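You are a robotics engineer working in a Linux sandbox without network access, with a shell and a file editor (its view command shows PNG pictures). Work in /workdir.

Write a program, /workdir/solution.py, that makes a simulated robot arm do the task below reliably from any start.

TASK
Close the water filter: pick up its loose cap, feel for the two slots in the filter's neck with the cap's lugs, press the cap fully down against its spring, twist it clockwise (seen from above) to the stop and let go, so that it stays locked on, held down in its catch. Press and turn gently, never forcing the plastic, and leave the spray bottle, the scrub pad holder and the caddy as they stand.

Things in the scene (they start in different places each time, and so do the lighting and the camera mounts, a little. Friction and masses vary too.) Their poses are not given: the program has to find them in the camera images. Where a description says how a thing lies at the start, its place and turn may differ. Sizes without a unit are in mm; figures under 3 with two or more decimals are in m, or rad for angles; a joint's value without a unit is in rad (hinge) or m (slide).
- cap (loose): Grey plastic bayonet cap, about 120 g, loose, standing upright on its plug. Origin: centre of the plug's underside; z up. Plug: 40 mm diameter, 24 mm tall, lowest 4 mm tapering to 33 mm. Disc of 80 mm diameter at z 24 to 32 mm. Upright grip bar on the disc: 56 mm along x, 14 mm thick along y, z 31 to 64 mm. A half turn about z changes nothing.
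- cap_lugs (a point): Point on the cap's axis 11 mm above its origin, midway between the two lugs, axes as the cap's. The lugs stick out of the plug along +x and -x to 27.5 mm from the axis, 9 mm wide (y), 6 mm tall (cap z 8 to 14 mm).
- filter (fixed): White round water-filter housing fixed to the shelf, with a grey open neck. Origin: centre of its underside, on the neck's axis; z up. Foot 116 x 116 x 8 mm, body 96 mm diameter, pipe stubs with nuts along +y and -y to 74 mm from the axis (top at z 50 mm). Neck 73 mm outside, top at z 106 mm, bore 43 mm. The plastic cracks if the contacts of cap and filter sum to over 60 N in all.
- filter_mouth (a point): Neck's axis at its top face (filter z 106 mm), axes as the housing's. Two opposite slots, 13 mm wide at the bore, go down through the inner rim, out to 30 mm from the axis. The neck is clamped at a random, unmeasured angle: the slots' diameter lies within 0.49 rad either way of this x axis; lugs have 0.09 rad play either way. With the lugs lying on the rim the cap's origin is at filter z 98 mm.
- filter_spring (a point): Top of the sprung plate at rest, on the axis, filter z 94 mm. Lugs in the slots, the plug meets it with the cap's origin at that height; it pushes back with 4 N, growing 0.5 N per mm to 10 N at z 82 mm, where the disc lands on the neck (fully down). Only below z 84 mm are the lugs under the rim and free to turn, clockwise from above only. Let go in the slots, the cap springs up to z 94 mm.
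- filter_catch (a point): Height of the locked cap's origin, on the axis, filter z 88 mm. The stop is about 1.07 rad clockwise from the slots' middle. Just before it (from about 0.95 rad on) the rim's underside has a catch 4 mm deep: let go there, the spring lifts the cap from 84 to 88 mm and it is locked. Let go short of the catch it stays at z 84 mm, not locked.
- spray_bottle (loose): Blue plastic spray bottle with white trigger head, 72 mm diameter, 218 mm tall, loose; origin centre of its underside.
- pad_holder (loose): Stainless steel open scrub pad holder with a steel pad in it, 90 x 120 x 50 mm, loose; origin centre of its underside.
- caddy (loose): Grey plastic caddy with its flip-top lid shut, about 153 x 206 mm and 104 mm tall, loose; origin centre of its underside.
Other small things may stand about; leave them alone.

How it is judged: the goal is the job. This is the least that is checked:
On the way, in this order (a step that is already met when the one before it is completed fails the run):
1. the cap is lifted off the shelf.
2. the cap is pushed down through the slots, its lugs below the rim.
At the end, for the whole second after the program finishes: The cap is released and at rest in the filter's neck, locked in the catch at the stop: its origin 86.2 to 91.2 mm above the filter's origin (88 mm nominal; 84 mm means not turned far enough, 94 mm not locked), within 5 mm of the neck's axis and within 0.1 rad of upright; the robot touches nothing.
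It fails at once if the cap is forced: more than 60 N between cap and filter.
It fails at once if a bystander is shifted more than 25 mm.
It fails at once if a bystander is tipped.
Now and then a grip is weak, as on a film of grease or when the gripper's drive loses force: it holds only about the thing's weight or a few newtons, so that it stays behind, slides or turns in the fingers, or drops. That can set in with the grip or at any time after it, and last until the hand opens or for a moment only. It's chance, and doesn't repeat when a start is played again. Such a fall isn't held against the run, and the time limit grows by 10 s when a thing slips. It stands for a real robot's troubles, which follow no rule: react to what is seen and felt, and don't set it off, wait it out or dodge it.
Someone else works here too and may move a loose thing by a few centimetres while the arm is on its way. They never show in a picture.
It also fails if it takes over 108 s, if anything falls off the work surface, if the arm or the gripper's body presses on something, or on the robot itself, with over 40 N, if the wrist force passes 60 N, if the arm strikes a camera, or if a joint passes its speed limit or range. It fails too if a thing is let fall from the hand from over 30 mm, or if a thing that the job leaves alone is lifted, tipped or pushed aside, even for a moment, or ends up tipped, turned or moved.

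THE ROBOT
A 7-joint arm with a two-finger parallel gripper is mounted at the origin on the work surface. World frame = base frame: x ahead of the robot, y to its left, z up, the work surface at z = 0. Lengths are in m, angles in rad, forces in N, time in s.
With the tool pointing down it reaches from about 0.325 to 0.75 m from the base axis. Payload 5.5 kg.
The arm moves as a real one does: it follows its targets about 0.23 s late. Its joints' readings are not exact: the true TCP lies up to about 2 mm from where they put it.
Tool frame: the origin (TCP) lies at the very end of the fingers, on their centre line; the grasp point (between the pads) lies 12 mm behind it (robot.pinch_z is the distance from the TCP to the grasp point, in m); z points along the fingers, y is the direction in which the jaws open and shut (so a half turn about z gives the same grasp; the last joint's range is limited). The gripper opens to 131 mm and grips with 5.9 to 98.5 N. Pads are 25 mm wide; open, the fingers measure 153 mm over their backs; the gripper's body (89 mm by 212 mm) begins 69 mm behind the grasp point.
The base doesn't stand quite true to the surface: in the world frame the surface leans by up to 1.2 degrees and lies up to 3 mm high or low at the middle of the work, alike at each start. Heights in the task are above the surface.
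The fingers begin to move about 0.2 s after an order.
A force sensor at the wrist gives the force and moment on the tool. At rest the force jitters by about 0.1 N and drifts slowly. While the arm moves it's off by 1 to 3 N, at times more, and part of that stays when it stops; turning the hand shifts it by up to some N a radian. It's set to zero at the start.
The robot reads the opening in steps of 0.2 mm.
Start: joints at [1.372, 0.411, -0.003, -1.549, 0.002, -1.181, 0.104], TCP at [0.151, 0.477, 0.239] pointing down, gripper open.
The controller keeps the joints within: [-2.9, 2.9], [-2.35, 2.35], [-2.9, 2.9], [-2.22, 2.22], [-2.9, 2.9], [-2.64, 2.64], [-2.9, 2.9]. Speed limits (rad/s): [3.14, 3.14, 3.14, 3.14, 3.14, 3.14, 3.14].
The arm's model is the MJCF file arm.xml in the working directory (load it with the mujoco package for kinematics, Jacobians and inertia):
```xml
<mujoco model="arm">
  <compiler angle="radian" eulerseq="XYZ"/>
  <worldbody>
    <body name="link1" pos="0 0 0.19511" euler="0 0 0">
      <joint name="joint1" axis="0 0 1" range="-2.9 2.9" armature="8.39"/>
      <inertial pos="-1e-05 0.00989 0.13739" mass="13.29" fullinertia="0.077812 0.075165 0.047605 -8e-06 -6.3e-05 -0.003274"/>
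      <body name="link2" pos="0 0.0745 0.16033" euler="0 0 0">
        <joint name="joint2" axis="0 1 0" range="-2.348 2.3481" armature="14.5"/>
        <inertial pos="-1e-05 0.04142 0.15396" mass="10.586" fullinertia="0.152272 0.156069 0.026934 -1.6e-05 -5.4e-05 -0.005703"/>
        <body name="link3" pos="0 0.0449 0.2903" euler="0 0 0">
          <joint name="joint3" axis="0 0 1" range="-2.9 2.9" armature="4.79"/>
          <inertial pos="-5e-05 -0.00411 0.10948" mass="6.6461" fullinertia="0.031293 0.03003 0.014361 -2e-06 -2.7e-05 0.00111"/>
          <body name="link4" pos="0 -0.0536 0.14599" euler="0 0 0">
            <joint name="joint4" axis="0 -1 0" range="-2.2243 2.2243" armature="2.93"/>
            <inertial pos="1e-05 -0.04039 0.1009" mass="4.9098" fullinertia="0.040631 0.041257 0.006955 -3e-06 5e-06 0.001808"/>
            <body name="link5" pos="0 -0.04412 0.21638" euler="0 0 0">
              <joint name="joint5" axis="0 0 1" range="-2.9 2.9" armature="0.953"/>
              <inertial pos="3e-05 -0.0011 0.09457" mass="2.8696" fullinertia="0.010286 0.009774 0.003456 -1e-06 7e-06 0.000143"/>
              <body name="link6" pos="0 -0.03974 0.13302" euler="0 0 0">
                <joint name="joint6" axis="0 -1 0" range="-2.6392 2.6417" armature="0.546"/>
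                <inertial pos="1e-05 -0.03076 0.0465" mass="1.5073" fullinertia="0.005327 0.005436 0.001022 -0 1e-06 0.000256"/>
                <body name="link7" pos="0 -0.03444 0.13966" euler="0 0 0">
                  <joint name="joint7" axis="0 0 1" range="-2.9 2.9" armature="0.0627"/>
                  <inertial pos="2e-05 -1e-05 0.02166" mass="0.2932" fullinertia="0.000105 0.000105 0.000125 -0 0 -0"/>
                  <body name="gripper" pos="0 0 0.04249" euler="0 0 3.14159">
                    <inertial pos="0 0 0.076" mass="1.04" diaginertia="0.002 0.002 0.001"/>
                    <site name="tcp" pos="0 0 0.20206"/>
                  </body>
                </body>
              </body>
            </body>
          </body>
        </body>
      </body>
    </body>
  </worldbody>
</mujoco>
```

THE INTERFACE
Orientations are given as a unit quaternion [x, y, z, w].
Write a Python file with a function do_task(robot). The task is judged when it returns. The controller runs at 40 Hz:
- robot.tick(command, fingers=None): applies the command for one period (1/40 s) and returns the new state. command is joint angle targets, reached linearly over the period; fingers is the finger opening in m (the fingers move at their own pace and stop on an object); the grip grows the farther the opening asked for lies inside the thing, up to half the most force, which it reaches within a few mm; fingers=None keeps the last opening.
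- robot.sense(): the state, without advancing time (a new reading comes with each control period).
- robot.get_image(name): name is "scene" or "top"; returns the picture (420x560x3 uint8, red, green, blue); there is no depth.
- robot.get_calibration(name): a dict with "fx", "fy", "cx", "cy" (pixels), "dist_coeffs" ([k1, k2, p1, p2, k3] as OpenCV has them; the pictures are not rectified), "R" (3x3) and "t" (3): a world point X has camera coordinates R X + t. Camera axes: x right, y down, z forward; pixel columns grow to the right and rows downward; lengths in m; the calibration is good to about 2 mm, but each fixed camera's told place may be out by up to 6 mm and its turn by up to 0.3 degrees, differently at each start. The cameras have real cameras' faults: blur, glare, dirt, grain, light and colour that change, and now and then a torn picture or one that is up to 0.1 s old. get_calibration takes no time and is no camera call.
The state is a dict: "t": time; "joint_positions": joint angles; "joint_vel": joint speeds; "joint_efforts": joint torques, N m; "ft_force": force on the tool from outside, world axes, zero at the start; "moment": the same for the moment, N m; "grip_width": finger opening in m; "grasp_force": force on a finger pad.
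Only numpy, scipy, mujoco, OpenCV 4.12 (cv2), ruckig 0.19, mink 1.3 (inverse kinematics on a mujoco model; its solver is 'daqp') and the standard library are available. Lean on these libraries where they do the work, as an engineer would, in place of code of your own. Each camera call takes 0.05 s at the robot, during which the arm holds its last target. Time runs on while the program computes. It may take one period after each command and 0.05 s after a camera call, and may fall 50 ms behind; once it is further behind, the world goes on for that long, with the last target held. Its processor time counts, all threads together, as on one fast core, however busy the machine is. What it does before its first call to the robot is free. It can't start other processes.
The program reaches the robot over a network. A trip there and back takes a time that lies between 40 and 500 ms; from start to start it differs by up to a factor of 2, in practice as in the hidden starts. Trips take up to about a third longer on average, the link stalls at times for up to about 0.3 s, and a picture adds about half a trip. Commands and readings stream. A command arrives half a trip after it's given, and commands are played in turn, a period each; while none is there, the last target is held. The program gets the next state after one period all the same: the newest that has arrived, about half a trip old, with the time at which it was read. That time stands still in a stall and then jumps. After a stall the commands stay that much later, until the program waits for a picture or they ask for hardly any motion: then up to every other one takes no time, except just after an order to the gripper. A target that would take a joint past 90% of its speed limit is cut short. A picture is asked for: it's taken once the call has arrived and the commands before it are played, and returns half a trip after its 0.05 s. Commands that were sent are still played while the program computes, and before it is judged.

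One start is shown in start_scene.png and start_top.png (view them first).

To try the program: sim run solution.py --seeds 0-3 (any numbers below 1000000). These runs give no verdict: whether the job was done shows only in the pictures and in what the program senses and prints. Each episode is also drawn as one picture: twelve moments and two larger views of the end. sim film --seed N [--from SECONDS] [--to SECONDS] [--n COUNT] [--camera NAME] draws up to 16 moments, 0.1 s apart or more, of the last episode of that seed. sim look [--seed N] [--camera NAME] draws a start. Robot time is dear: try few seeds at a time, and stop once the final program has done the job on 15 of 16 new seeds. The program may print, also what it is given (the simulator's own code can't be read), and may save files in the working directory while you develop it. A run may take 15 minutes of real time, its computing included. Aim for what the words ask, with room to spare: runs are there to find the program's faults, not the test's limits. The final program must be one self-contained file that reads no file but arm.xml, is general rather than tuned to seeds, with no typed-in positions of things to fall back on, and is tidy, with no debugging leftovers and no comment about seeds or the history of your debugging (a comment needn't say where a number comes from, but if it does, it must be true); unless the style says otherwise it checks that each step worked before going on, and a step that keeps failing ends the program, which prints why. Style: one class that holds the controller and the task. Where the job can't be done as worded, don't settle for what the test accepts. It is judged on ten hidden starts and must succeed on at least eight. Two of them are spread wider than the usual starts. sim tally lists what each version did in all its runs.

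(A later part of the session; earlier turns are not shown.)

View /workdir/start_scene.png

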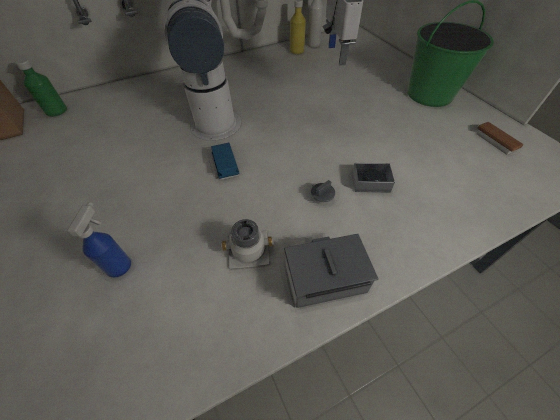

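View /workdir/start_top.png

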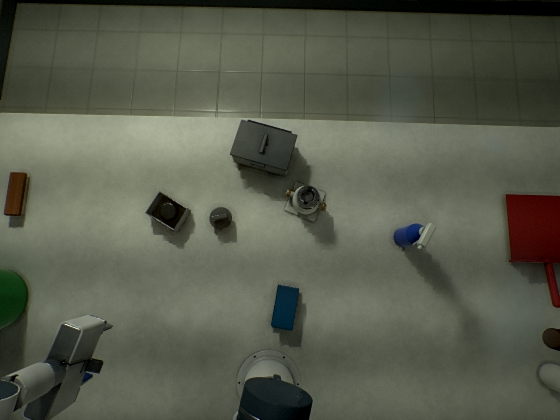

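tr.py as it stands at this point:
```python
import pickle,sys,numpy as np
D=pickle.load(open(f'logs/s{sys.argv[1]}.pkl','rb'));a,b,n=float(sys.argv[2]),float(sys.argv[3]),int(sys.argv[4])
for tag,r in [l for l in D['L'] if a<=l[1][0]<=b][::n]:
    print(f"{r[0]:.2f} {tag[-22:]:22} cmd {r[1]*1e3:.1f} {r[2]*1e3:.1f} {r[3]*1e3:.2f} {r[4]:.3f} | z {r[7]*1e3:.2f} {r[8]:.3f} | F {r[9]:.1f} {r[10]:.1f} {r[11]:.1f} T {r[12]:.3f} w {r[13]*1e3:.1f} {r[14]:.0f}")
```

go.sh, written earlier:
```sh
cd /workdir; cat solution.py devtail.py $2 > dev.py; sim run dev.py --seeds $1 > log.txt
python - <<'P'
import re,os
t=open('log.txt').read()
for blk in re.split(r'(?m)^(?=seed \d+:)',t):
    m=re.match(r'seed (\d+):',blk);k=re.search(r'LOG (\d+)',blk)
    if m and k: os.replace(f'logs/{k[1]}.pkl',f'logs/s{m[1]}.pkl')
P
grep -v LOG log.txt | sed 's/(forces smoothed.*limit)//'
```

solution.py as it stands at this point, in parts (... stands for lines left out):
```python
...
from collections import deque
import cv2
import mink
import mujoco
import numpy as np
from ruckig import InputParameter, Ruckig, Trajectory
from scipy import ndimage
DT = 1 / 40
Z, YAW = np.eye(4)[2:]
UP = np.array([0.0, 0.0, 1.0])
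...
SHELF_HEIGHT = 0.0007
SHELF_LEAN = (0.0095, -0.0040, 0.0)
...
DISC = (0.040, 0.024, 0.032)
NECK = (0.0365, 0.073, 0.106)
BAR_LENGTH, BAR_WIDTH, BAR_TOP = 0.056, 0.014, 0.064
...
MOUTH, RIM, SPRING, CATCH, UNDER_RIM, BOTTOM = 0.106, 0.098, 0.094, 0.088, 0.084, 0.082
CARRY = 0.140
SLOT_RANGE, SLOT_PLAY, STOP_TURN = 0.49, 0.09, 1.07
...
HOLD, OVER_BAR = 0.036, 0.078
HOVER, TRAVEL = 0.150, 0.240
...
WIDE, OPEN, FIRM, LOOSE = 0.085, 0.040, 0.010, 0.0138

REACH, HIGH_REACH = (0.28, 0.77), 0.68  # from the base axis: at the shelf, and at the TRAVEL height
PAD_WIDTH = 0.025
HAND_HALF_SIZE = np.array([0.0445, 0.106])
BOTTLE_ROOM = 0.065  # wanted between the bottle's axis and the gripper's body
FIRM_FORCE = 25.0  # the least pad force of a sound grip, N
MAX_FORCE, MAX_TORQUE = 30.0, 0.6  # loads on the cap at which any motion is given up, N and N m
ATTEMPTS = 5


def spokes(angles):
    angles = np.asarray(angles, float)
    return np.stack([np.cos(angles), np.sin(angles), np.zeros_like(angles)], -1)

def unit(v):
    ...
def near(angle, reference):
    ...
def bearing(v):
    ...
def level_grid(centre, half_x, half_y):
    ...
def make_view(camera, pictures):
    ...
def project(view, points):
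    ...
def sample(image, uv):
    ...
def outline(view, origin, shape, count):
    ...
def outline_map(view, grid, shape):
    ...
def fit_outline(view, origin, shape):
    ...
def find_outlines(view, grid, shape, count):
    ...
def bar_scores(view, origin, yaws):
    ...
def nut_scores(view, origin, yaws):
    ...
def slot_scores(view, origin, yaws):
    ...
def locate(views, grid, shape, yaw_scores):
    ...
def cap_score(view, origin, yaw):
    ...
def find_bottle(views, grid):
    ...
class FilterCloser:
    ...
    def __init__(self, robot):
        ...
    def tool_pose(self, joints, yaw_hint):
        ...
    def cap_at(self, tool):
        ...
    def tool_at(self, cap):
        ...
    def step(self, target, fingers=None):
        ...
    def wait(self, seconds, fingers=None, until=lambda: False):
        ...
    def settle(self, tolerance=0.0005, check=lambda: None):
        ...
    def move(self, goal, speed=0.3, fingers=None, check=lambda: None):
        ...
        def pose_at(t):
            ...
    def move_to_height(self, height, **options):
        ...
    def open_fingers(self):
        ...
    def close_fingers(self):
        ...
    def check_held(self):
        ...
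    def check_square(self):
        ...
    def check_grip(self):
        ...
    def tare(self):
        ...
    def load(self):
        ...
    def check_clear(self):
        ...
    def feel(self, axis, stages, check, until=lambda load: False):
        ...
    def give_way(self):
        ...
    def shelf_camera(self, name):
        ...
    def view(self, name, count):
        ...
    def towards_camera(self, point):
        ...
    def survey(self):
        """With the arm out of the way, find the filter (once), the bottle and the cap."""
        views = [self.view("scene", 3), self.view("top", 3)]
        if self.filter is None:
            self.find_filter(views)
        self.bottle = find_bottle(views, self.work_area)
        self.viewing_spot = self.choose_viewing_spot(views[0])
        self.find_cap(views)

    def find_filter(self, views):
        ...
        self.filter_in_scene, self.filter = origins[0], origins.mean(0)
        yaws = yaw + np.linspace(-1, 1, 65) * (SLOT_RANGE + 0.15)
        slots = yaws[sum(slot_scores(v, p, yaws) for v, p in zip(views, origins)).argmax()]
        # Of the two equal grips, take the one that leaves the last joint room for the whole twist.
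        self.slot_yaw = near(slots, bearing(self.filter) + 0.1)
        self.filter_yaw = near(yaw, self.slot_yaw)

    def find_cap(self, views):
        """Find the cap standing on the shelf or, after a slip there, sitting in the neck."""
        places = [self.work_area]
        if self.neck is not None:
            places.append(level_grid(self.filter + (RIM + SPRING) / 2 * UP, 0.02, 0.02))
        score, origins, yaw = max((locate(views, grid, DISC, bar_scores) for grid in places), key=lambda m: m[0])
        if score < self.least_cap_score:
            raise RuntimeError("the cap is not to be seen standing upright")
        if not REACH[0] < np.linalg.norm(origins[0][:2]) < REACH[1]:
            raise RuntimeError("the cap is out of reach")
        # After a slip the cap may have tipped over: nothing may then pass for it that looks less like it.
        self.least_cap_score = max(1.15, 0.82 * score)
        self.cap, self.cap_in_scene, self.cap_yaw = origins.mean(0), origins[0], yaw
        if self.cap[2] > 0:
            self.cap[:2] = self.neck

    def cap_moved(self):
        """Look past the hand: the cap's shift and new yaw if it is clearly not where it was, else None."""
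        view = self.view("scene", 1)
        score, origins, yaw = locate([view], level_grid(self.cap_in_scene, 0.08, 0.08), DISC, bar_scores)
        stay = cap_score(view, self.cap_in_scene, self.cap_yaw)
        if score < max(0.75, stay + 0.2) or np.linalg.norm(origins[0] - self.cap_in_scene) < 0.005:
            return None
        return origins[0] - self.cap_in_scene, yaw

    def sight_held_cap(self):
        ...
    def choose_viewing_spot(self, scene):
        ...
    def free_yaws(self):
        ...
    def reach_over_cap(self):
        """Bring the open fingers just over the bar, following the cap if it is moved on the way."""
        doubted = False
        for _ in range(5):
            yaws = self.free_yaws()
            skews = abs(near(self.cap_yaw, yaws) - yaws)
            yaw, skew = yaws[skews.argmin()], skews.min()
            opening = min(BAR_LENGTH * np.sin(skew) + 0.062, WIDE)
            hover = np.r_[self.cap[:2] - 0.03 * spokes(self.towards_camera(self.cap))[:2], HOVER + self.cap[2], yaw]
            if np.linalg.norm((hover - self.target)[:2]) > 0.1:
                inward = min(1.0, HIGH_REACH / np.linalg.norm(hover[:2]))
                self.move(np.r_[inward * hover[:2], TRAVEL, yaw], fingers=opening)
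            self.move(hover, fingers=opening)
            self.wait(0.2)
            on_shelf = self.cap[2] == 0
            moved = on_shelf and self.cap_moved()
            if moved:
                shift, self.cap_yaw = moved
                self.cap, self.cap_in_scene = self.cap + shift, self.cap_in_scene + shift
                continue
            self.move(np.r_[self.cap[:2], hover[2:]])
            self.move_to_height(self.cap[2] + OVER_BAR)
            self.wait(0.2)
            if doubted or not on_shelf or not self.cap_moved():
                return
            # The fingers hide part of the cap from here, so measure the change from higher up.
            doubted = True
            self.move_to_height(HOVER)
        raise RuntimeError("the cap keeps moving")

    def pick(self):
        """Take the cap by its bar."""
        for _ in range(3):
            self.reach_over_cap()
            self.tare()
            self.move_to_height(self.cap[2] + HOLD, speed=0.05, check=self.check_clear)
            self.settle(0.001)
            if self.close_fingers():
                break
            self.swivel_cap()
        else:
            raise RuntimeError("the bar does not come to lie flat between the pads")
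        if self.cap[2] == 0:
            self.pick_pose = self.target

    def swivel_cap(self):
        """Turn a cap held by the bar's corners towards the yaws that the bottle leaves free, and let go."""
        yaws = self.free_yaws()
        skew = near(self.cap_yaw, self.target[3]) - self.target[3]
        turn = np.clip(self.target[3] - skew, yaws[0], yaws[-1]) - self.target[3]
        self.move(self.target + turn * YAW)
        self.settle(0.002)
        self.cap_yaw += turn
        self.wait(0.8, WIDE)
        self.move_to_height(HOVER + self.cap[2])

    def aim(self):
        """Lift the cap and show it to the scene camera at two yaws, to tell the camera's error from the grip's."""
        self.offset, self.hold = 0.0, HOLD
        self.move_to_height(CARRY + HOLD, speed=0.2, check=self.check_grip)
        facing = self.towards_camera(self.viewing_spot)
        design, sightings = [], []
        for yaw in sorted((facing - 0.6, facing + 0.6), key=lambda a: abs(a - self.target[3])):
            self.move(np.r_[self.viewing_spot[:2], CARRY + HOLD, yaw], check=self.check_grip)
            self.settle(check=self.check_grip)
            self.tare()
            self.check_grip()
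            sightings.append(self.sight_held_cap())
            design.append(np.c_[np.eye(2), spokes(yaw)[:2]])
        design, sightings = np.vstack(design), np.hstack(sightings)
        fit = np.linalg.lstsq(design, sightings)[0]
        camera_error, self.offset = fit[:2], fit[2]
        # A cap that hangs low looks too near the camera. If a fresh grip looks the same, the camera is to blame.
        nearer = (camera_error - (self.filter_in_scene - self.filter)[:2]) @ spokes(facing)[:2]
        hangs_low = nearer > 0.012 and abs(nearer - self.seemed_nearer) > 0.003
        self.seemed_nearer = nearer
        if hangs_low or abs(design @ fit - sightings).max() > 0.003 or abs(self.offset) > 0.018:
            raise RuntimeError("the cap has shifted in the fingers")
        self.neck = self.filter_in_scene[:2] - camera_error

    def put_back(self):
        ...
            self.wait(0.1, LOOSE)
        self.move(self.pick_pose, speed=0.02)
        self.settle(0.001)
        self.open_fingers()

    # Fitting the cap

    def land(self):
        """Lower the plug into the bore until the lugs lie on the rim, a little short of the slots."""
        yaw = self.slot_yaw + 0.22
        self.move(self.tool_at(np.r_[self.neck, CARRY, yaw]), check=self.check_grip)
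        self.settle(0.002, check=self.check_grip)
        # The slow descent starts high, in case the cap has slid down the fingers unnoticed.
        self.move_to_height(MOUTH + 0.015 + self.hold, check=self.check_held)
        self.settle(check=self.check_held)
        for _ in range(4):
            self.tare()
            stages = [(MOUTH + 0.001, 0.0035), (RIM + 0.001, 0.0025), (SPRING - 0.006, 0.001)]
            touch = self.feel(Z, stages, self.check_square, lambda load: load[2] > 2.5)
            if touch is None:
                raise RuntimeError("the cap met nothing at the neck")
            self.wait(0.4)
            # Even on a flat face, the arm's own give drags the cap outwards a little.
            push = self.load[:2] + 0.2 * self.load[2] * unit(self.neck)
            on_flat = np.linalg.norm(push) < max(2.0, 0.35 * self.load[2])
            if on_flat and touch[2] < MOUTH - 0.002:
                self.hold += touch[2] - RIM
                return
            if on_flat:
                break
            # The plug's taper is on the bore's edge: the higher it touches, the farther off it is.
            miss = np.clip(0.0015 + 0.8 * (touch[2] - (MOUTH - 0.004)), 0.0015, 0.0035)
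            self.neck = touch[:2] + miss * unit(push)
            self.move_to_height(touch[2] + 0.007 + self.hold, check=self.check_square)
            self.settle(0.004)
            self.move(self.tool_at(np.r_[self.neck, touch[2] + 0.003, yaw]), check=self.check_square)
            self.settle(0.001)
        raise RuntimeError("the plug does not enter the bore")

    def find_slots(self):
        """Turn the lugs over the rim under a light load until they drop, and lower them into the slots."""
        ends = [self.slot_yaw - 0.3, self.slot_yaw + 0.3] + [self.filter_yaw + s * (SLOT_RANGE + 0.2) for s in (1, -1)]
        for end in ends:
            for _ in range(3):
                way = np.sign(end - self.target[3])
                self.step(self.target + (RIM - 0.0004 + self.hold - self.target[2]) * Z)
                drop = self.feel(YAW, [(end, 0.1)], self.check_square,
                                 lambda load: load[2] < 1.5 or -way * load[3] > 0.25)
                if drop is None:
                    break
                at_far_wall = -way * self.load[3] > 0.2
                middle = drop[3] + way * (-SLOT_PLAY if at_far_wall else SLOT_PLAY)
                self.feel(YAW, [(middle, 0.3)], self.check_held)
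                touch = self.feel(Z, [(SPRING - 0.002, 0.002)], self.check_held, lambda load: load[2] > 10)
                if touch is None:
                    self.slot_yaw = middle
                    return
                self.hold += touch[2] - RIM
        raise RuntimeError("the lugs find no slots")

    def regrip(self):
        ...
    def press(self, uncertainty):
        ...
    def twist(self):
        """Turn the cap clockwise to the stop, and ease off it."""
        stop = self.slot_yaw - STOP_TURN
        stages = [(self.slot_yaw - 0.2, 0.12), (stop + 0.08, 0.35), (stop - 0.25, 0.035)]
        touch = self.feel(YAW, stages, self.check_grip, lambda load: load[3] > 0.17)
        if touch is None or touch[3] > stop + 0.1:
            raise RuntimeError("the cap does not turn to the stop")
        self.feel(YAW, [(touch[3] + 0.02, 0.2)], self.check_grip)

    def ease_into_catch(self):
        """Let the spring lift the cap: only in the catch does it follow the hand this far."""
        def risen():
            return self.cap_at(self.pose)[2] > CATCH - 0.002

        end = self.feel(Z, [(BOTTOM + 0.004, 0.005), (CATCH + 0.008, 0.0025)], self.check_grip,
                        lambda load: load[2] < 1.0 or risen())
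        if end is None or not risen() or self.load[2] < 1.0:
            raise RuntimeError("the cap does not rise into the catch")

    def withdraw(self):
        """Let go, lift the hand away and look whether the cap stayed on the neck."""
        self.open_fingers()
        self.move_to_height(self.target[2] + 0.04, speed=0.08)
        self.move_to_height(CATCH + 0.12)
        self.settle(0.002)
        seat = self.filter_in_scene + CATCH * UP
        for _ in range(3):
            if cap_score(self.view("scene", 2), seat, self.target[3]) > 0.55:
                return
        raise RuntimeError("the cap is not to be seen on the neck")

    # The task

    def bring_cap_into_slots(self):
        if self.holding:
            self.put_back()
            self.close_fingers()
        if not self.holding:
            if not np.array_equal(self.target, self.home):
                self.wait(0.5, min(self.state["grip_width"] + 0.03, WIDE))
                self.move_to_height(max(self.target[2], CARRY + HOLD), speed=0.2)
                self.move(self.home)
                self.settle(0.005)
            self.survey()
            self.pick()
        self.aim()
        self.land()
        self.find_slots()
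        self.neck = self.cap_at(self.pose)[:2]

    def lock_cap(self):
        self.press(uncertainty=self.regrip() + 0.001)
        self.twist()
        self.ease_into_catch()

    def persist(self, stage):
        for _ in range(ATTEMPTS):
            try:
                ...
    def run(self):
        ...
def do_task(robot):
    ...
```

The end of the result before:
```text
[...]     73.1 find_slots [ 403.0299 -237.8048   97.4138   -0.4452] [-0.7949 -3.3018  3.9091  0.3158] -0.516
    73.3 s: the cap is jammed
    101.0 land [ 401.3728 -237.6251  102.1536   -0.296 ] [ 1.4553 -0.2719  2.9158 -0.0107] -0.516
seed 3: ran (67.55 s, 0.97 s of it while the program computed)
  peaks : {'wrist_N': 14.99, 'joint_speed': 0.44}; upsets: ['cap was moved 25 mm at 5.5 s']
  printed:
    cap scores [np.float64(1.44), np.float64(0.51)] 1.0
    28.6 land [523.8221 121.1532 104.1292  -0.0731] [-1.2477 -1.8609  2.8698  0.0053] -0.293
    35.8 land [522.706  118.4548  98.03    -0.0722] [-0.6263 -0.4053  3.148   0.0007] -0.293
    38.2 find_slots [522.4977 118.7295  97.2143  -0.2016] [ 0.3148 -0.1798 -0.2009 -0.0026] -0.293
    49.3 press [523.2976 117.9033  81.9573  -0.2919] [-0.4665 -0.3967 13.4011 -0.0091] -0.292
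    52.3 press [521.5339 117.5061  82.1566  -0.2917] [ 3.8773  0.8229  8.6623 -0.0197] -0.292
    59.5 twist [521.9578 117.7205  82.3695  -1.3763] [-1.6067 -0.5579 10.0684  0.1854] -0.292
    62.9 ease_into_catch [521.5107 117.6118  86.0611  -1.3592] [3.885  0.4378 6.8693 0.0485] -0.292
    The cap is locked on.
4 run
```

```bash
cd /workdir; python - <<'E'
s=open('solution.py').read()
def rep(a,b):
    global s
    assert s.count(a)==1,a
    s=s.replace(a,b)
def between(a,b,new):
    global s
    i=s.index(a);j=s.index(b,i);s=s[:i]+new+s[j:]
between("        places = [self.work_area]","    def cap_moved",'''        if self.neck is not None:
            height = (RIM + SPRING) / 2
            score, _, yaw = locate(views, level_grid(self.filter + height * UP, 0.02, 0.02), DISC, bar_scores)
            if score > 0.98:
                self.cap, self.cap_yaw = np.r_[self.neck, height], yaw
                return
        score, origins, yaw = locate(views, self.work_area, DISC, bar_scores)
        if score < self.least_cap_score:
            raise RuntimeError("the cap is not to be seen standing upright")
        if not REACH[0] < np.linalg.norm(origins[0]) < REACH[1]:
            raise RuntimeError("the cap is out of reach")
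        # After a slip the cap may have tipped over: nothing may then pass for it that looks less like it.
        self.least_cap_score = max(1.15, 0.82 * score)
        self.cap, self.cap_in_scene, self.cap_yaw = origins.mean(0), origins[0], yaw

''')
between("        ends = [self.slot_yaw - 0.3","                middle = ",'''        # A cap that landed low may be in the slots already, and will then run into their far wall.
        speed = STOP_SPEED if self.hold < HOLD - 0.002 else 0.1
        for way in (-1, 1):
            end = self.filter_yaw + way * (SLOT_RANGE + 0.2)
            for _ in range(3):
                self.step(self.target + (RIM - 0.0004 + self.hold - self.target[2]) * Z)
                drop = self.feel(YAW, [(end, speed)], self.check_square,
                                 lambda load: load[2] < 1.5 or -way * load[3] > STOP_TORQUE)
                if drop is None:
                    break
                at_far_wall = -way * self.load[3] > 0.8 * STOP_TORQUE
''')
rep("(stop - 0.25, 0.035)]","(stop - 0.25, STOP_SPEED)]")
rep("lambda load: load[3] > 0.17)","lambda load: load[3] > STOP_TORQUE)")
rep("ATTEMPTS = 5","STOP_TORQUE, STOP_SPEED = 0.17, 0.035  # a wall is felt at this torque, N m, and met at this speed, rad/s\nATTEMPTS = 5")
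between("        def risen():","    def withdraw",'''        risen = CATCH - 0.002
        end = self.feel(Z, [(BOTTOM + 0.004, 0.005), (CATCH + 0.008, 0.0025)], self.check_grip,
                        lambda load: load[2] < 1.0 or self.cap_at(self.pose)[2] > risen)
        if end is None or end[2] <= risen:
            raise RuntimeError("the cap does not rise into the catch")

''')
open('solution.py','w').write(s)
E
bash go.sh 0,2 x2.py | grep -v drawn
```

```text
seed 0: ran (89.36 s, 1.49 s of it while the program computed)
  peaks : {'wrist_N': 31.41, 'joint_speed': 0.53}
  printed:
    cap scores [np.float64(1.41), np.float64(0.76)] 1.0
    11.5 s: the grip went weak
    34.8 land [ 453.2168 -116.8885   97.8533    0.0127] [-0.2105  0.2916  2.7856  0.0002] -0.207
    35.8 s: injected
    cap scores [np.float64(0.86), np.float64(1.14)] 1.1593600362042344
    71.9 s: the bar does not come to lie flat between the pads
    cap scores [np.float64(0.95), np.float64(1.44)] 1.1593600362042344
    86.8 s: the grip went weak
    87.8 s: the cap slipped out of the fingers
    Stopping: bring_cap_into_slots failed 5 times.
seed 2: ran (66.52 s, 0.94 s of it while the program computed)
  peaks : {'wrist_N': 15.08, 'joint_speed': 0.43}; upsets: ['cap was moved 19 mm at 5.4 s']
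  printed:
    cap scores [np.float64(1.44), np.float64(0.68)] 1.0
    34.4 land [ 404.6728 -238.7894   94.0754   -0.2964] [-0.5895  0.1079  2.8453  0.0019] -0.516
    39.6 find_slots [ 404.445  -238.7028   97.3449   -0.4424] [-0.0155  0.3156  3.5381  0.1866] -0.516
    50.0 press [ 404.7245 -239.2924   81.8952   -0.3527] [ 0.857   1.3316 13.6935 -0.0039] -0.352
    52.0 press [ 404.255  -239.043    82.1591   -0.3523] [ 6.1893 -1.9654  8.2208  0.0035] -0.352
    59.0 twist [ 404.0042 -239.0711   82.1587   -1.4273] [ 2.449  -1.1367  8.9244  0.1929] -0.352
    62.1 ease_into_catch [ 403.8472 -238.9681   86.0188   -1.4084] [ 3.6484 -2.5663  6.4836  0.0377] -0.352
    The cap is locked on.
2 run
```

```bash
cd /workdir; python tr.py 0 40 52 14; python - <<'E'
import pickle,cv2,numpy as np
from solution import *
D=pickle.load(open('logs/s0.pkl','rb'));V=[v for v in D['V'] if len(v[3])==3][2:4];R=[];Y=np.linspace(0,np.pi,18,endpoint=False)
W=[make_view(D['cam'][n],P) for t,n,p,P in V];r=locate(W,level_grid(D['A']['filter']+.096*UP,.02,.02),DISC,bar_scores);print(r,D['A']['filter'])
for v,o,(t,n,p,P) in zip(W,r[1],V):
    print(bar_scores(v,o,Y).round(2));u0=project(v,o+.03*UP).round().astype(int)-30;c=np.mean(P,0)[u0[1]:u0[1]+60,u0[0]:u0[0]+60]
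    c=cv2.resize((c/c.max()*255).astype('u1'),(480,480),interpolation=cv2.INTER_CUBIC)
    for u in outline(v,o,DISC,16)[2]:cv2.circle(c,tuple(((u-u0+.5)*8).round().astype(int).tolist()),2,(255,0,0),-1)
    R.append(c)
cv2.imwrite('pics/inneck.png',np.hstack(R)[...,::-1])
E
```

View /workdir/pics/inneck.png

```text
40.02 ng_cap_into_slots/move cmd 151.8 478.1 231.42 1.257 | z 220.73 1.027 | F 0.3 1.1 0.6 T 0.005 w 67.5 0
40.38 _cap_into_slots/settle cmd 150.9 479.2 232.41 1.265 | z 228.57 1.185 | F -0.8 0.6 1.0 T -0.005 w 67.5 0
43.22 ck/reach_over_cap/move cmd 155.1 475.0 232.83 1.235 | z 232.44 1.264 | F -0.0 0.4 0.9 T 0.002 w 67.5 0
43.58 ck/reach_over_cap/move cmd 215.6 442.4 233.69 1.099 | z 232.42 1.258 | F -0.3 0.5 0.7 T 0.004 w 62.8 0
43.88 ck/reach_over_cap/move cmd 298.0 382.2 234.55 0.962 | z 232.45 1.167 | F 0.4 -0.7 1.5 T 0.005 w 62.0 0
44.28 ck/reach_over_cap/move cmd 365.1 307.3 235.40 0.825 | z 233.68 1.017 | F 0.1 1.5 -0.3 T 0.006 w 62.0 0
44.62 ck/reach_over_cap/move cmd 414.4 221.3 236.26 0.689 | z 234.69 0.895 | F 1.5 -0.6 1.3 T 0.010 w 62.0 0
44.98 ck/reach_over_cap/move cmd 444.1 128.4 237.11 0.552 | z 235.72 0.756 | F 0.6 0.7 0.5 T 0.011 w 62.0 0
45.33 ck/reach_over_cap/move cmd 453.6 32.9 237.97 0.415 | z 236.67 0.619 | F -0.1 0.7 0.8 T 0.015 w 62.0 0
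45.68 ck/reach_over_cap/move cmd 443.2 -60.3 238.83 0.278 | z 237.65 0.479 | F -0.7 -0.7 0.7 T 0.010 w 62.0 0
46.02 ck/reach_over_cap/move cmd 425.9 -109.9 239.68 0.145 | z 238.57 0.346 | F 1.0 -1.0 0.7 T 0.011 w 62.0 0
46.35 ck/reach_over_cap/move cmd 423.7 -111.5 242.78 0.130 | z 239.41 0.217 | F -0.2 -0.8 -0.9 T 0.010 w 62.0 0
46.73 ck/reach_over_cap/wait cmd 423.7 -111.5 246.00 0.130 | z 241.07 0.138 | F -0.3 0.2 1.0 T 0.008 w 62.0 0
47.08 ck/reach_over_cap/move cmd 437.5 -114.0 246.00 0.130 | z 244.97 0.131 | F -0.1 0.1 0.9 T 0.005 w 62.0 0
47.38 ap/move_to_height/move cmd 453.2 -116.8 245.99 0.130 | z 249.33 0.130 | F 0.1 0.5 1.7 T 0.004 w 62.0 0
47.77 ap/move_to_height/move cmd 453.2 -116.8 217.64 0.130 | z 245.67 0.129 | F -0.0 0.0 0.8 T 0.012 w 62.0 0
48.12 ap/move_to_height/move cmd 453.2 -116.8 175.01 0.130 | z 228.55 0.129 | F 0.1 0.1 0.3 T 0.012 w 62.0 0
48.48 o_slots/pick/tare/wait cmd 453.2 -116.8 174.00 0.130 | z 182.71 0.129 | F 0.5 0.1 0.1 T 0.000 w 62.0 0
48.82 ck/move_to_height/move cmd 453.2 -116.8 170.76 0.130 | z 175.03 0.129 | F 0.2 0.5 0.1 T -0.001 w 62.0 0
49.15 ck/move_to_height/move cmd 453.2 -116.8 153.34 0.130 | z 172.71 0.130 | F 0.0 0.5 0.9 T 0.000 w 62.0 0
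49.51 ck/move_to_height/move cmd 453.2 -116.8 135.87 0.130 | z 158.73 0.130 | F -0.2 -0.4 0.4 T 0.001 w 62.0 0
49.85 into_slots/pick/settle cmd 453.2 -116.8 132.00 0.130 | z 142.59 0.131 | F 0.3 0.3 0.2 T -0.003 w 62.0 0
50.19 into_slots/pick/settle cmd 453.2 -116.8 132.00 0.130 | z 132.87 0.131 | F -0.1 9.2 6.6 T -0.039 w 62.2 4
50.58 into_slots/pick/settle cmd 453.2 -116.8 132.00 0.130 | z 132.07 0.131 | F -0.2 10.4 7.3 T -0.047 w 62.2 5
50.93 into_slots/pick/settle cmd 453.2 -116.8 132.00 0.130 | z 132.04 0.131 | F -0.2 10.3 7.3 T -0.037 w 62.2 5
51.27 ick/close_fingers/wait cmd 453.2 -116.8 132.00 0.130 | z 132.04 0.131 | F -0.2 10.3 7.3 T -0.039 w 62.2 5
51.62 ick/close_fingers/wait cmd 453.2 -116.8 132.00 0.130 | z 132.04 0.131 | F -0.1 10.3 7.4 T -0.045 w 62.2 5
51.98 ick/close_fingers/wait cmd 453.2 -116.8 132.00 0.130 | z 131.59 0.129 | F -1.6 -5.5 -1.0 T -0.524 w 16.8 44
(np.float64(1.1399250907932728), array([[ 0.45172897, -0.11973206,  0.096     ],
       [ 0.45660106, -0.11624023,  0.096     ]]), np.float64(0.1308996938995747)) [ 0.44995164 -0.11398709  0.        ]
[ 0.07  0.28  0.28  0.19  0.08  0.07  0.05 -0.04 -0.07 -0.07 -0.05 -0.05
 -0.07 -0.08  0.01  0.01  0.18  0.1 ]
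[ 0.62  0.69  0.34  0.28  0.14  0.03 -0.14 -0.27 -0.37 -0.42 -0.37 -0.25
 -0.13 -0.03  0.07  0.21  0.28  0.31]
```

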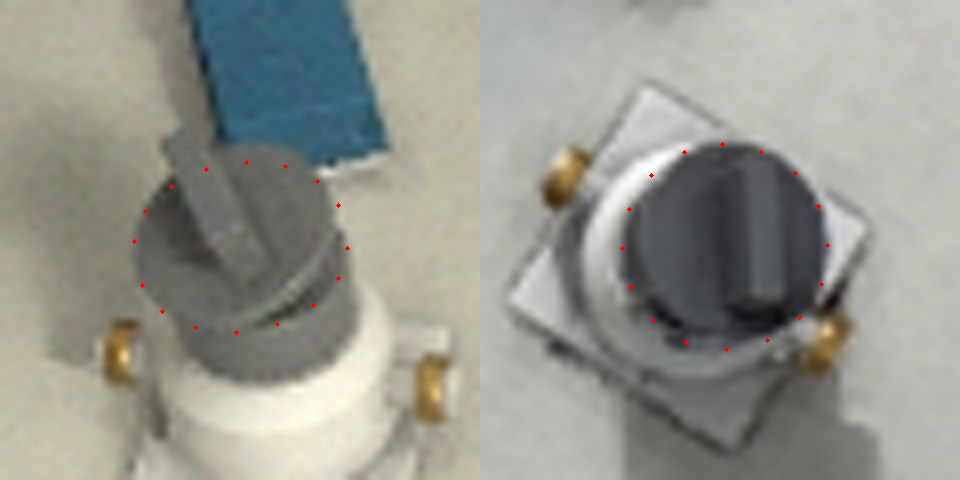

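```bash
cd /workdir; python - <<'E'
s=open('solution.py').read()
def rep(a,b):
    global s
    assert s.count(a)==1,a
    s=s.replace(a,b)
def between(a,b,new):
    global s
    i=s.index(a);j=s.index(b,i);s=s[:i]+new+s[j:]
rep('''        """With the arm out of the way, find the filter (once), the bottle and the cap."""
''','''        """Take the empty hand out of the way and look with both cameras; returns the views."""
        if not np.array_equal(self.target, self.home):
            self.wait(0.5, min(self.state["grip_width"] + 0.03, WIDE))
            self.move_to_height(max(self.target[2], CARRY + HOLD + 0.01), speed=0.2)
            self.move(self.home)
            self.settle(0.005)
''')
rep("        self.find_cap(views)\n","        return views\n")
between("    def find_cap(","        score, origins, yaw = locate(views, self.work_area, DISC",'''    def yaw_in_neck(self, views):
        """The cap's yaw if a slip has left it sitting in the neck, else None."""
        if self.neck is None:
            return None
        score, _, yaw = locate(views, level_grid(self.filter + RIM * UP, 0.02, 0.02), DISC, bar_scores)
        return near(yaw, self.slot_yaw) if score > 0.98 else None

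    def find_cap(self, views):
''')
rep("HOVER + self.cap[2], yaw]","HOVER, yaw]")
rep('''            on_shelf = self.cap[2] == 0
            moved = on_shelf and self.cap_moved()
''','''            moved = self.cap_moved()
''')
rep("self.cap[2] + OVER_BAR","OVER_BAR")
rep("doubted or not on_shelf or not","doubted or not")
rep("self.cap[2] + HOLD, speed","HOLD, speed")
between('''                break
            self.swivel_cap()''',"    def swivel_cap",'''                self.pick_pose = self.target
                return
            self.swivel_cap()
        raise RuntimeError("the bar does not come to lie flat between the pads")

''')
rep("HOVER + self.cap[2])","HOVER)")
between("    def land(self)","        for _ in range(4):",'''    def approach_neck(self):
        """Bring the cap over the bore, its lugs a little short of the slots."""
        self.move(self.tool_at(np.r_[self.neck, CARRY, self.slot_yaw + 0.22]), check=self.check_grip)
        self.settle(0.002, check=self.check_grip)
        # Stop high, in case the cap has slid down the fingers unnoticed.
        self.move_to_height(MOUTH + 0.015 + self.hold, check=self.check_held)
        self.settle(check=self.check_held)

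    def retake_in_neck(self, yaw):
        """Grip a cap that sits in the neck. It may have rocked over on its lugs, so take the bar high up."""
        self.offset, self.hold = 0.0, HOLD + 0.009
        self.move(np.r_[self.neck, CARRY + self.hold, yaw], fingers=0.07)
        self.settle(0.001)
        self.tare()
        self.move_to_height(RIM + self.hold, speed=0.03, check=self.check_clear)
        self.settle()
        if not self.close_fingers():
            raise RuntimeError("the bar does not come to lie flat between the pads")

    def land(self):
        """Lower the plug into the bore until the lugs lie on the rim; returns the height at which they seemed to."""
        yaw = self.target[3]
''')
rep('''                self.hold += touch[2] - RIM
                return
            if on_flat:''','''                self.hold += touch[2] - RIM
                return touch[2]
            if on_flat:''')
rep("def find_slots(self):","def find_slots(self, landing_height):")
rep("if self.hold < HOLD - 0.002 else","if landing_height < RIM - 0.002 else")
between("    def bring_cap_into_slots","    def lock_cap",'''    def bring_cap_into_slots(self):
        if self.holding:
            self.put_back()
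            self.close_fingers()
        yaw_in_neck = None
        if not self.holding:
            views = self.survey()
            yaw_in_neck = self.yaw_in_neck(views)
            if yaw_in_neck is None:
                self.find_cap(views)
                self.pick()
        if yaw_in_neck is None:
            self.aim()
            self.approach_neck()
        else:
            self.retake_in_neck(yaw_in_neck)
        self.find_slots(self.land())
        self.neck = self.cap_at(self.pose)[:2]

''')
rep("ATTEMPTS = 5","ATTEMPTS = 6")
open('solution.py','w').write(s)
E
cat > x2.py <<'E'
def land(s):
    r=FilterCloser.land(s)
    if not hasattr(s,'did'): s.did=1;s.open_fingers();raise RuntimeError('injected')
    return r
Dev.land=land
E
bash go.sh 0,4 x2.py | grep -v drawn
```

```text
seed 0: ran (78.31 s, 0.54 s of it while the program computed)
  peaks : {'wrist_N': 16.79, 'joint_speed': 0.53}
  printed:
    30.3 land [ 453.0852 -116.693    97.7773    0.0124] [-0.7546 -0.007   4.1467  0.0105] -0.207
    31.4 s: injected
    46.5 land [ 453.1803 -116.6104   97.9598    0.1742] [-1.0588  1.0381  5.3295 -0.0017] -0.207
    49.8 find_slots [ 452.784  -116.6024   97.2328   -0.0682] [ 0.3614  0.1754 -0.5026 -0.0099] -0.207
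    60.2 press [ 453.3059 -116.6862   81.9675   -0.1573] [-1.4251  1.4868 13.542  -0.0052] -0.158
    62.8 press [ 451.2228 -116.3129   82.1627   -0.1572] [ 2.0922  0.0883  8.3656 -0.011 ] -0.158
    70.3 twist [ 452.9028 -116.4158   82.3379   -1.248 ] [2.0633 0.9853 7.6574 0.1761] -0.158
    73.5 ease_into_catch [ 452.5316 -116.2831   86.0302   -1.2265] [3.9991 0.083  5.7822 0.0558] -0.158
    The cap is locked on.
seed 4: ran (79.33 s, 0.56 s of it while the program computed)
  peaks : {'wrist_N': 15.73, 'joint_speed': 0.44}
  printed:
    30.6 land [ 509.7657 -145.7878   97.875    -0.2801] [ 0.1006  0.9989  2.9299 -0.0009] -0.5
    31.6 s: injected
    47.1 land [ 509.7681 -145.773    97.9246   -0.1747] [-0.0833  1.0118  4.4943 -0.0009] -0.5
    49.8 find_slots [ 509.2539 -145.6103   97.415    -0.3579] [0.6975 0.0651 1.048  0.0047] -0.5
    60.4 press [ 509.8856 -145.9122   81.9635   -0.4477] [-0.2264  2.2753 13.6311 -0.0165] -0.448
    63.4 press [ 507.6635 -145.6643   82.1536   -0.4476] [ 2.5981 -0.4351 10.4165 -0.0202] -0.448
    71.4 twist [ 508.0847 -145.7354   82.1219   -1.5542] [-2.8972  1.6817 11.5736  0.2058] -0.448
    74.7 ease_into_catch [ 507.5494 -145.5579   86.0026   -1.5336] [ 3.6478 -0.1642  6.2409  0.028 ] -0.448
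    The cap is locked on.
2 run
```

```bash
cd /workdir; awk 'length>120{print "long",FNR}' solution.py; md5sum solution.py; sim run solution.py --seeds 1000-1015 > final.txt; grep -v -e drawn -e printed: final.txt | sed 's/(forces smoothed.*limit)//'; sim tally solution.py | tail -3
```

```text
3bf3cf2c59af1ffc32c8306561a3cae8  solution.py
seed 1000: ran (63.68 s, 0.57 s of it while the program computed)
  peaks : {'wrist_N': 15.01, 'joint_speed': 0.45}; upsets: ['cap was moved 30 mm at 5.1 s']
    The cap is locked on.
seed 1001: ran (60.38 s, 0.61 s of it while the program computed)
  peaks : {'wrist_N': 12.89, 'joint_speed': 0.44}; upsets: ['cap was moved 31 mm at 5.5 s']
    The cap is locked on.
seed 1002: ran (62.86 s, 0.6 s of it while the program computed)
  peaks : {'wrist_N': 15.09, 'joint_speed': 0.46}
    The cap is locked on.
seed 1003: ran (61.88 s, 0.62 s of it while the program computed)
  peaks : {'wrist_N': 14.65, 'joint_speed': 0.44}; upsets: ['cap was moved 34 mm at 3.9 s']
    37.8 s: the grip went weak
    The cap is locked on.
seed 1004: ran (63.48 s, 0.52 s of it while the program computed)
  peaks : {'wrist_N': 14.21, 'joint_speed': 0.46}; upsets: ['cap was moved 32 mm at 5.1 s']
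    The cap is locked on.
seed 1005: ran (60.48 s, 0.53 s of it while the program computed)
  peaks : {'wrist_N': 14.4, 'joint_speed': 0.44}
    The cap is locked on.
seed 1006: ran (66.57 s, 0.57 s of it while the program computed)
  peaks : {'wrist_N': 14.03, 'joint_speed': 0.45}; upsets: ['cap was moved 27 mm at 7.0 s']
    The cap is locked on.
seed 1007: ran (61.98 s, 0.53 s of it while the program computed)
  peaks : {'wrist_N': 12.85, 'joint_speed': 0.43}; upsets: ['cap was moved 19 mm at 4.8 s']
    The cap is locked on.
seed 1008: ran (63.83 s, 0.66 s of it while the program computed)
  peaks : {'wrist_N': 14.18, 'joint_speed': 0.45}; upsets: ['cap was moved 19 mm at 5.0 s']
    The cap is locked on.
seed 1009: ran (59.93 s, 0.62 s of it while the program computed)
  peaks : {'wrist_N': 15.12, 'joint_speed': 0.44}; upsets: ['cap was moved 32 mm at 4.6 s']
    The cap is locked on.
seed 1010: ran (65.37 s, 0.56 s of it while the program computed)
  peaks : {'wrist_N': 14.76, 'joint_speed': 0.46}
    The cap is locked on.
seed 1011: ran (60.53 s, 0.57 s of it while the program computed)
  peaks : {'wrist_N': 14.92, 'joint_speed': 0.44}; upsets: ['cap was moved 32 mm at 6.0 s']
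    The cap is locked on.
seed 1012: ran (61.76 s, 0.61 s of it while the program computed)
  peaks : {'wrist_N': 15.19, 'joint_speed': 0.44}
    The cap is locked on.
seed 1013: ran (59.63 s, 0.64 s of it while the program computed)
  peaks : {'wrist_N': 13.29, 'joint_speed': 0.44}; upsets: ['cap was moved 30 mm at 5.1 s']
    The cap is locked on.
seed 1014: ran (63.2 s, 0.57 s of it while the program computed)
  peaks : {'wrist_N': 15.78, 'joint_speed': 0.53}
    The cap is locked on.
seed 1015: ran (64.03 s, 0.53 s of it while the program computed)
  peaks : {'wrist_N': 14.95, 'joint_speed': 0.44}; upsets: ['cap was moved 29 mm at 6.5 s']
    The cap is locked on.
16 run
version 16, dev.py: 2 runs, on seeds 0,2; peak wrist force 31 N, highest fall 0 mm, largest shift of a thing to be left alone 0 mm
version 17, dev.py: 2 runs, on seeds 0,4; peak wrist force 17 N, highest fall 1 mm, largest shift of a thing to be left alone 0 mm
version 18, solution.py as it stands: 16 runs, on seeds 1000-1015; peak wrist force 16 N, highest fall 1 mm, largest shift of a thing to be left alone 0 mm
```

```bash
cd /workdir; python - <<'E'
import cv2,glob,numpy as np
T=[cv2.resize(cv2.imread(sorted(glob.glob(f'pics/film_*_{s}.png'))[-1])[775:1045,690:1080],None,fx=1.25,fy=1.25,interpolation=cv2.INTER_CUBIC) for s in range(1000,1016)]
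cv2.imwrite('pics/ends.png',np.vstack([np.hstack(T[i:i+4]) for i in range(0,16,4)]))
E
cat > x2.py <<'E'
def wd(s):
    FilterCloser.withdraw(s)
    s.offset,s.hold=0.,BAR_TOP
    s.wait(.6,0.);s.move(np.r_[s.neck,.1+BAR_TOP,s.target[3]]);s.settle();s.tare()
    t=s.feel(Z,[(.08,.002)],lambda:None,lambda l:l[2]>2.5);s.wait(.8);print('RELEASED CAP ORIGIN mm',t[2]*1e3,'force',s.load[2]);s.move_to_height(.2)
Dev.withdraw=wd
E
bash go.sh 1002,1007 x2.py | grep -e seed -e RELEASED; md5sum solution.py; grep -n -e 'note' -e 'seed' -e pickle solution.py; python -m pyflakes solution.py 2>&1 | head -3
```

View /workdir/pics/ends.png

```text
seed 1002: ran (77.88 s, 0.63 s of it while the program computed)
    RELEASED CAP ORIGIN mm 87.84429364174734 force 5.429957580664219
seed 1007: ran (72.79 s, 0.52 s of it while the program computed)
    RELEASED CAP ORIGIN mm 87.80224360482622 force 5.727061789439567
seed 1002 drawn, picture: /workdir/pics/film_78_1002.png
seed 1007 drawn, picture: /workdir/pics/film_78_1007.png
3bf3cf2c59af1ffc32c8306561a3cae8  solution.py
```

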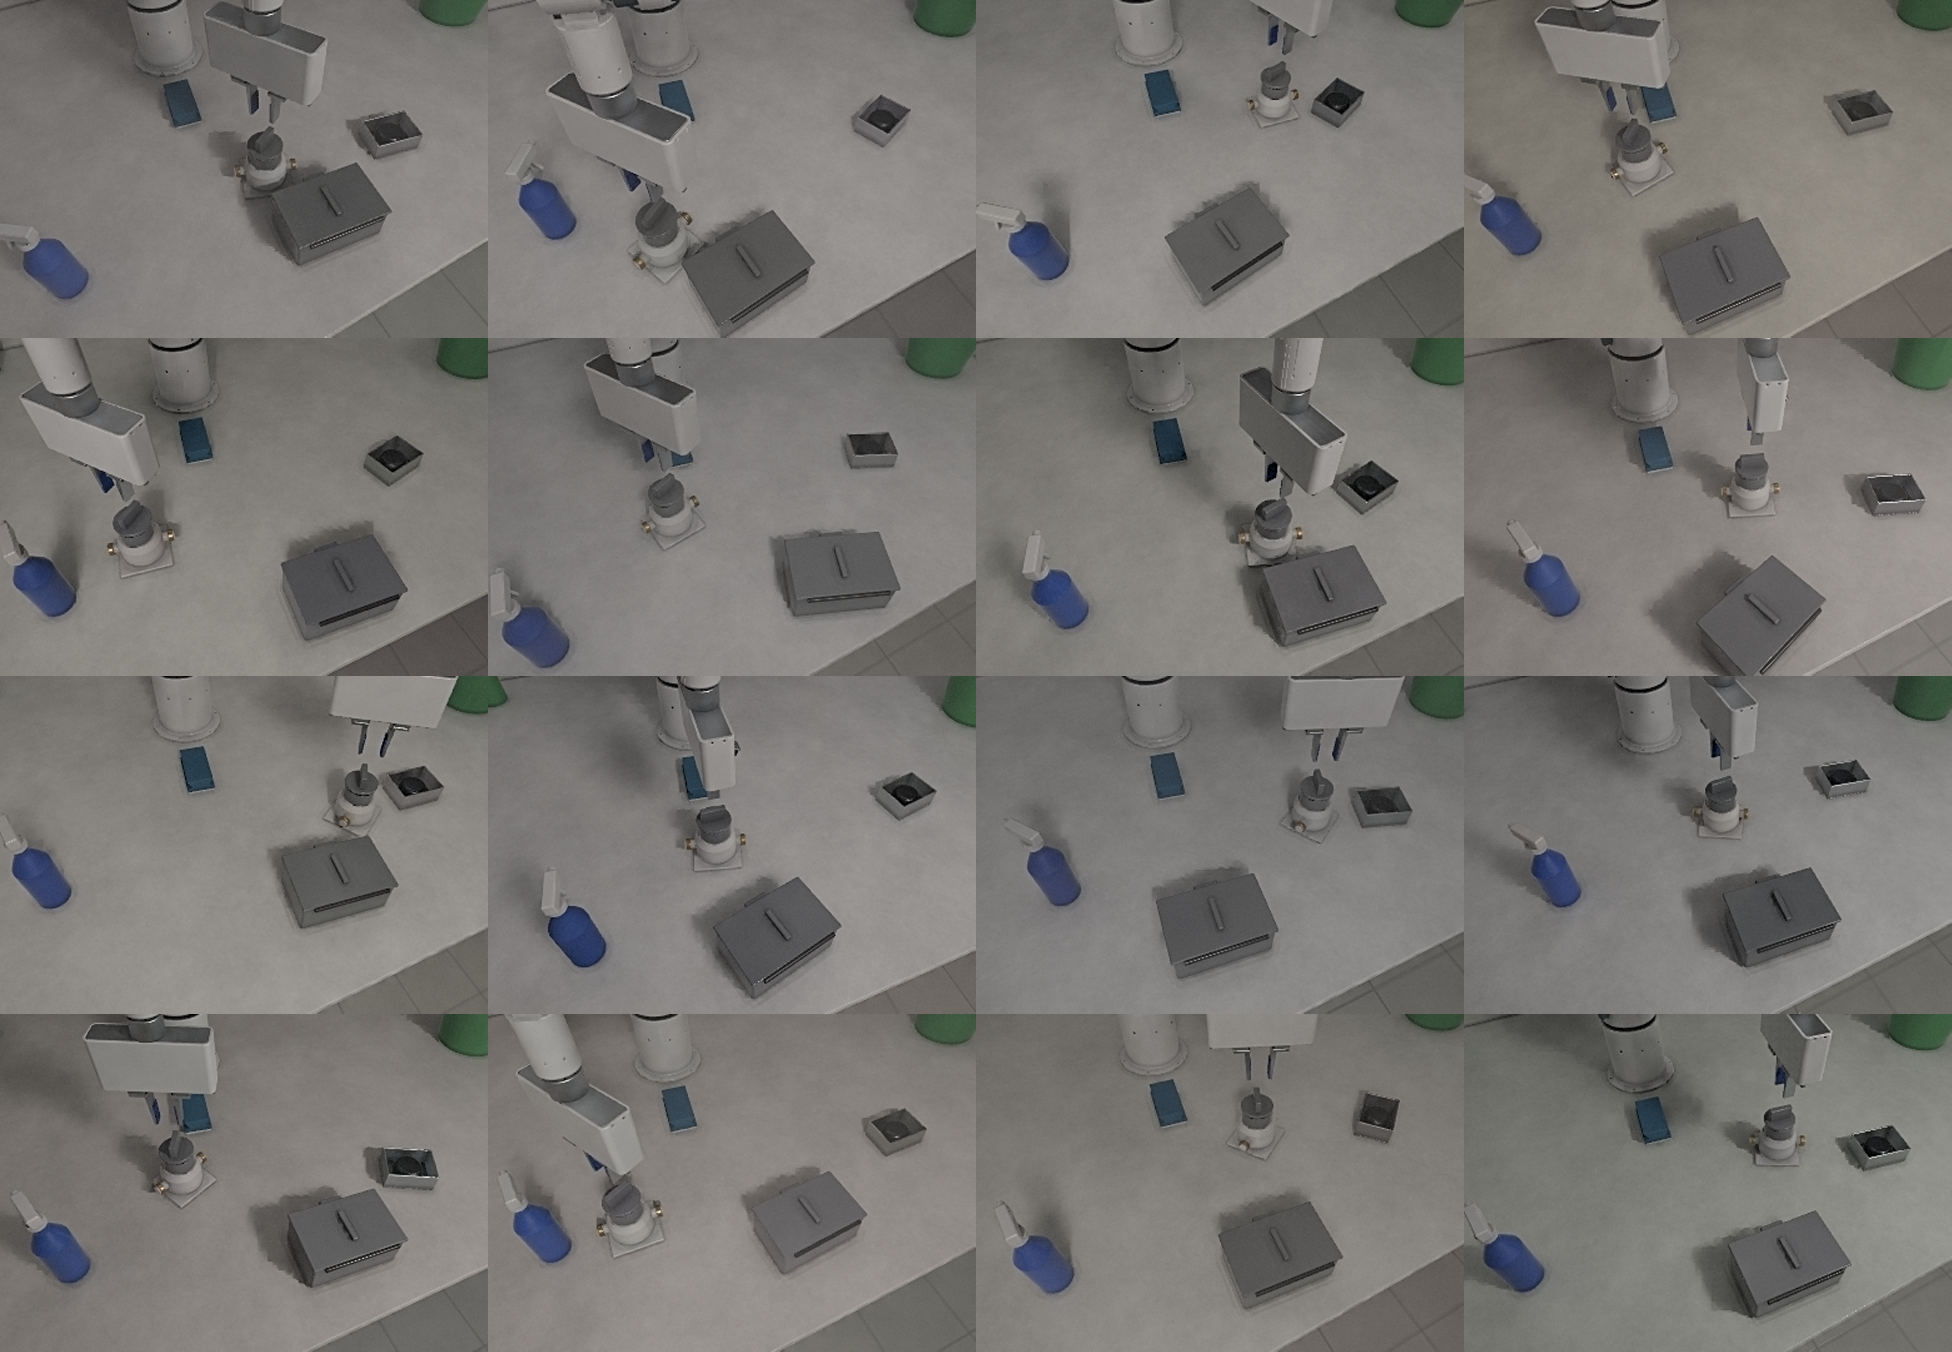

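```bash
cd /workdir && md5sum solution.py && python -m py_compile solution.py && sim tally | tail -60
```

```text
3bf3cf2c59af1ffc32c8306561a3cae8  solution.py
versions 1-7: 17 runs
version 8, dev.py: 2 runs, on seeds 0-1; peak wrist force 17 N, highest fall 0 mm, largest shift of a thing to be left alone 0 mm
version 9, dev.py: 8 runs, on seeds 2-9; peak wrist force 32 N, highest fall 0 mm, largest shift of a thing to be left alone 0 mm
version 10, dev.py: 1 runs, on seeds 0; peak wrist force 15 N, highest fall 0 mm, largest shift of a thing to be left alone 0 mm
version 11, dev.py: 8 runs, on seeds 5-6,9-14; peak wrist force 30 N, highest fall 0 mm, largest shift of a thing to be left alone 0 mm
version 12, dev.py: 8 runs, on seeds 9,12,15,24,26,31,57-58; peak wrist force 60 N, highest fall 1 mm, largest shift of a thing to be left alone 0 mm
version 13, dev.py: 4 runs, on seeds 0-3; peak wrist force 35 N, highest fall 109 mm, largest shift of a thing to be left alone 27 mm
version 14, dev.py: 4 runs, on seeds 0-3; peak wrist force 17 N, highest fall 0 mm, largest shift of a thing to be left alone 0 mm
version 15, dev.py: 4 runs, on seeds 0-3; peak wrist force 15 N, highest fall 0 mm, largest shift of a thing to be left alone 0 mm
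version 16, dev.py: 2 runs, on seeds 0,2; peak wrist force 31 N, highest fall 0 mm, largest shift of a thing to be left alone 0 mm
version 17, dev.py: 2 runs, on seeds 0,4; peak wrist force 17 N, highest fall 1 mm, largest shift of a thing to be left alone 0 mm
version 18, solution.py as it stands: 16 runs, on seeds 1000-1015; peak wrist force 16 N, highest fall 1 mm, largest shift of a thing to be left alone 0 mm
version 19, dev.py: 2 runs, on seeds 1002,1007; peak wrist force 16 N, highest fall 0 mm, largest shift of a thing to be left alone 0 mm
```

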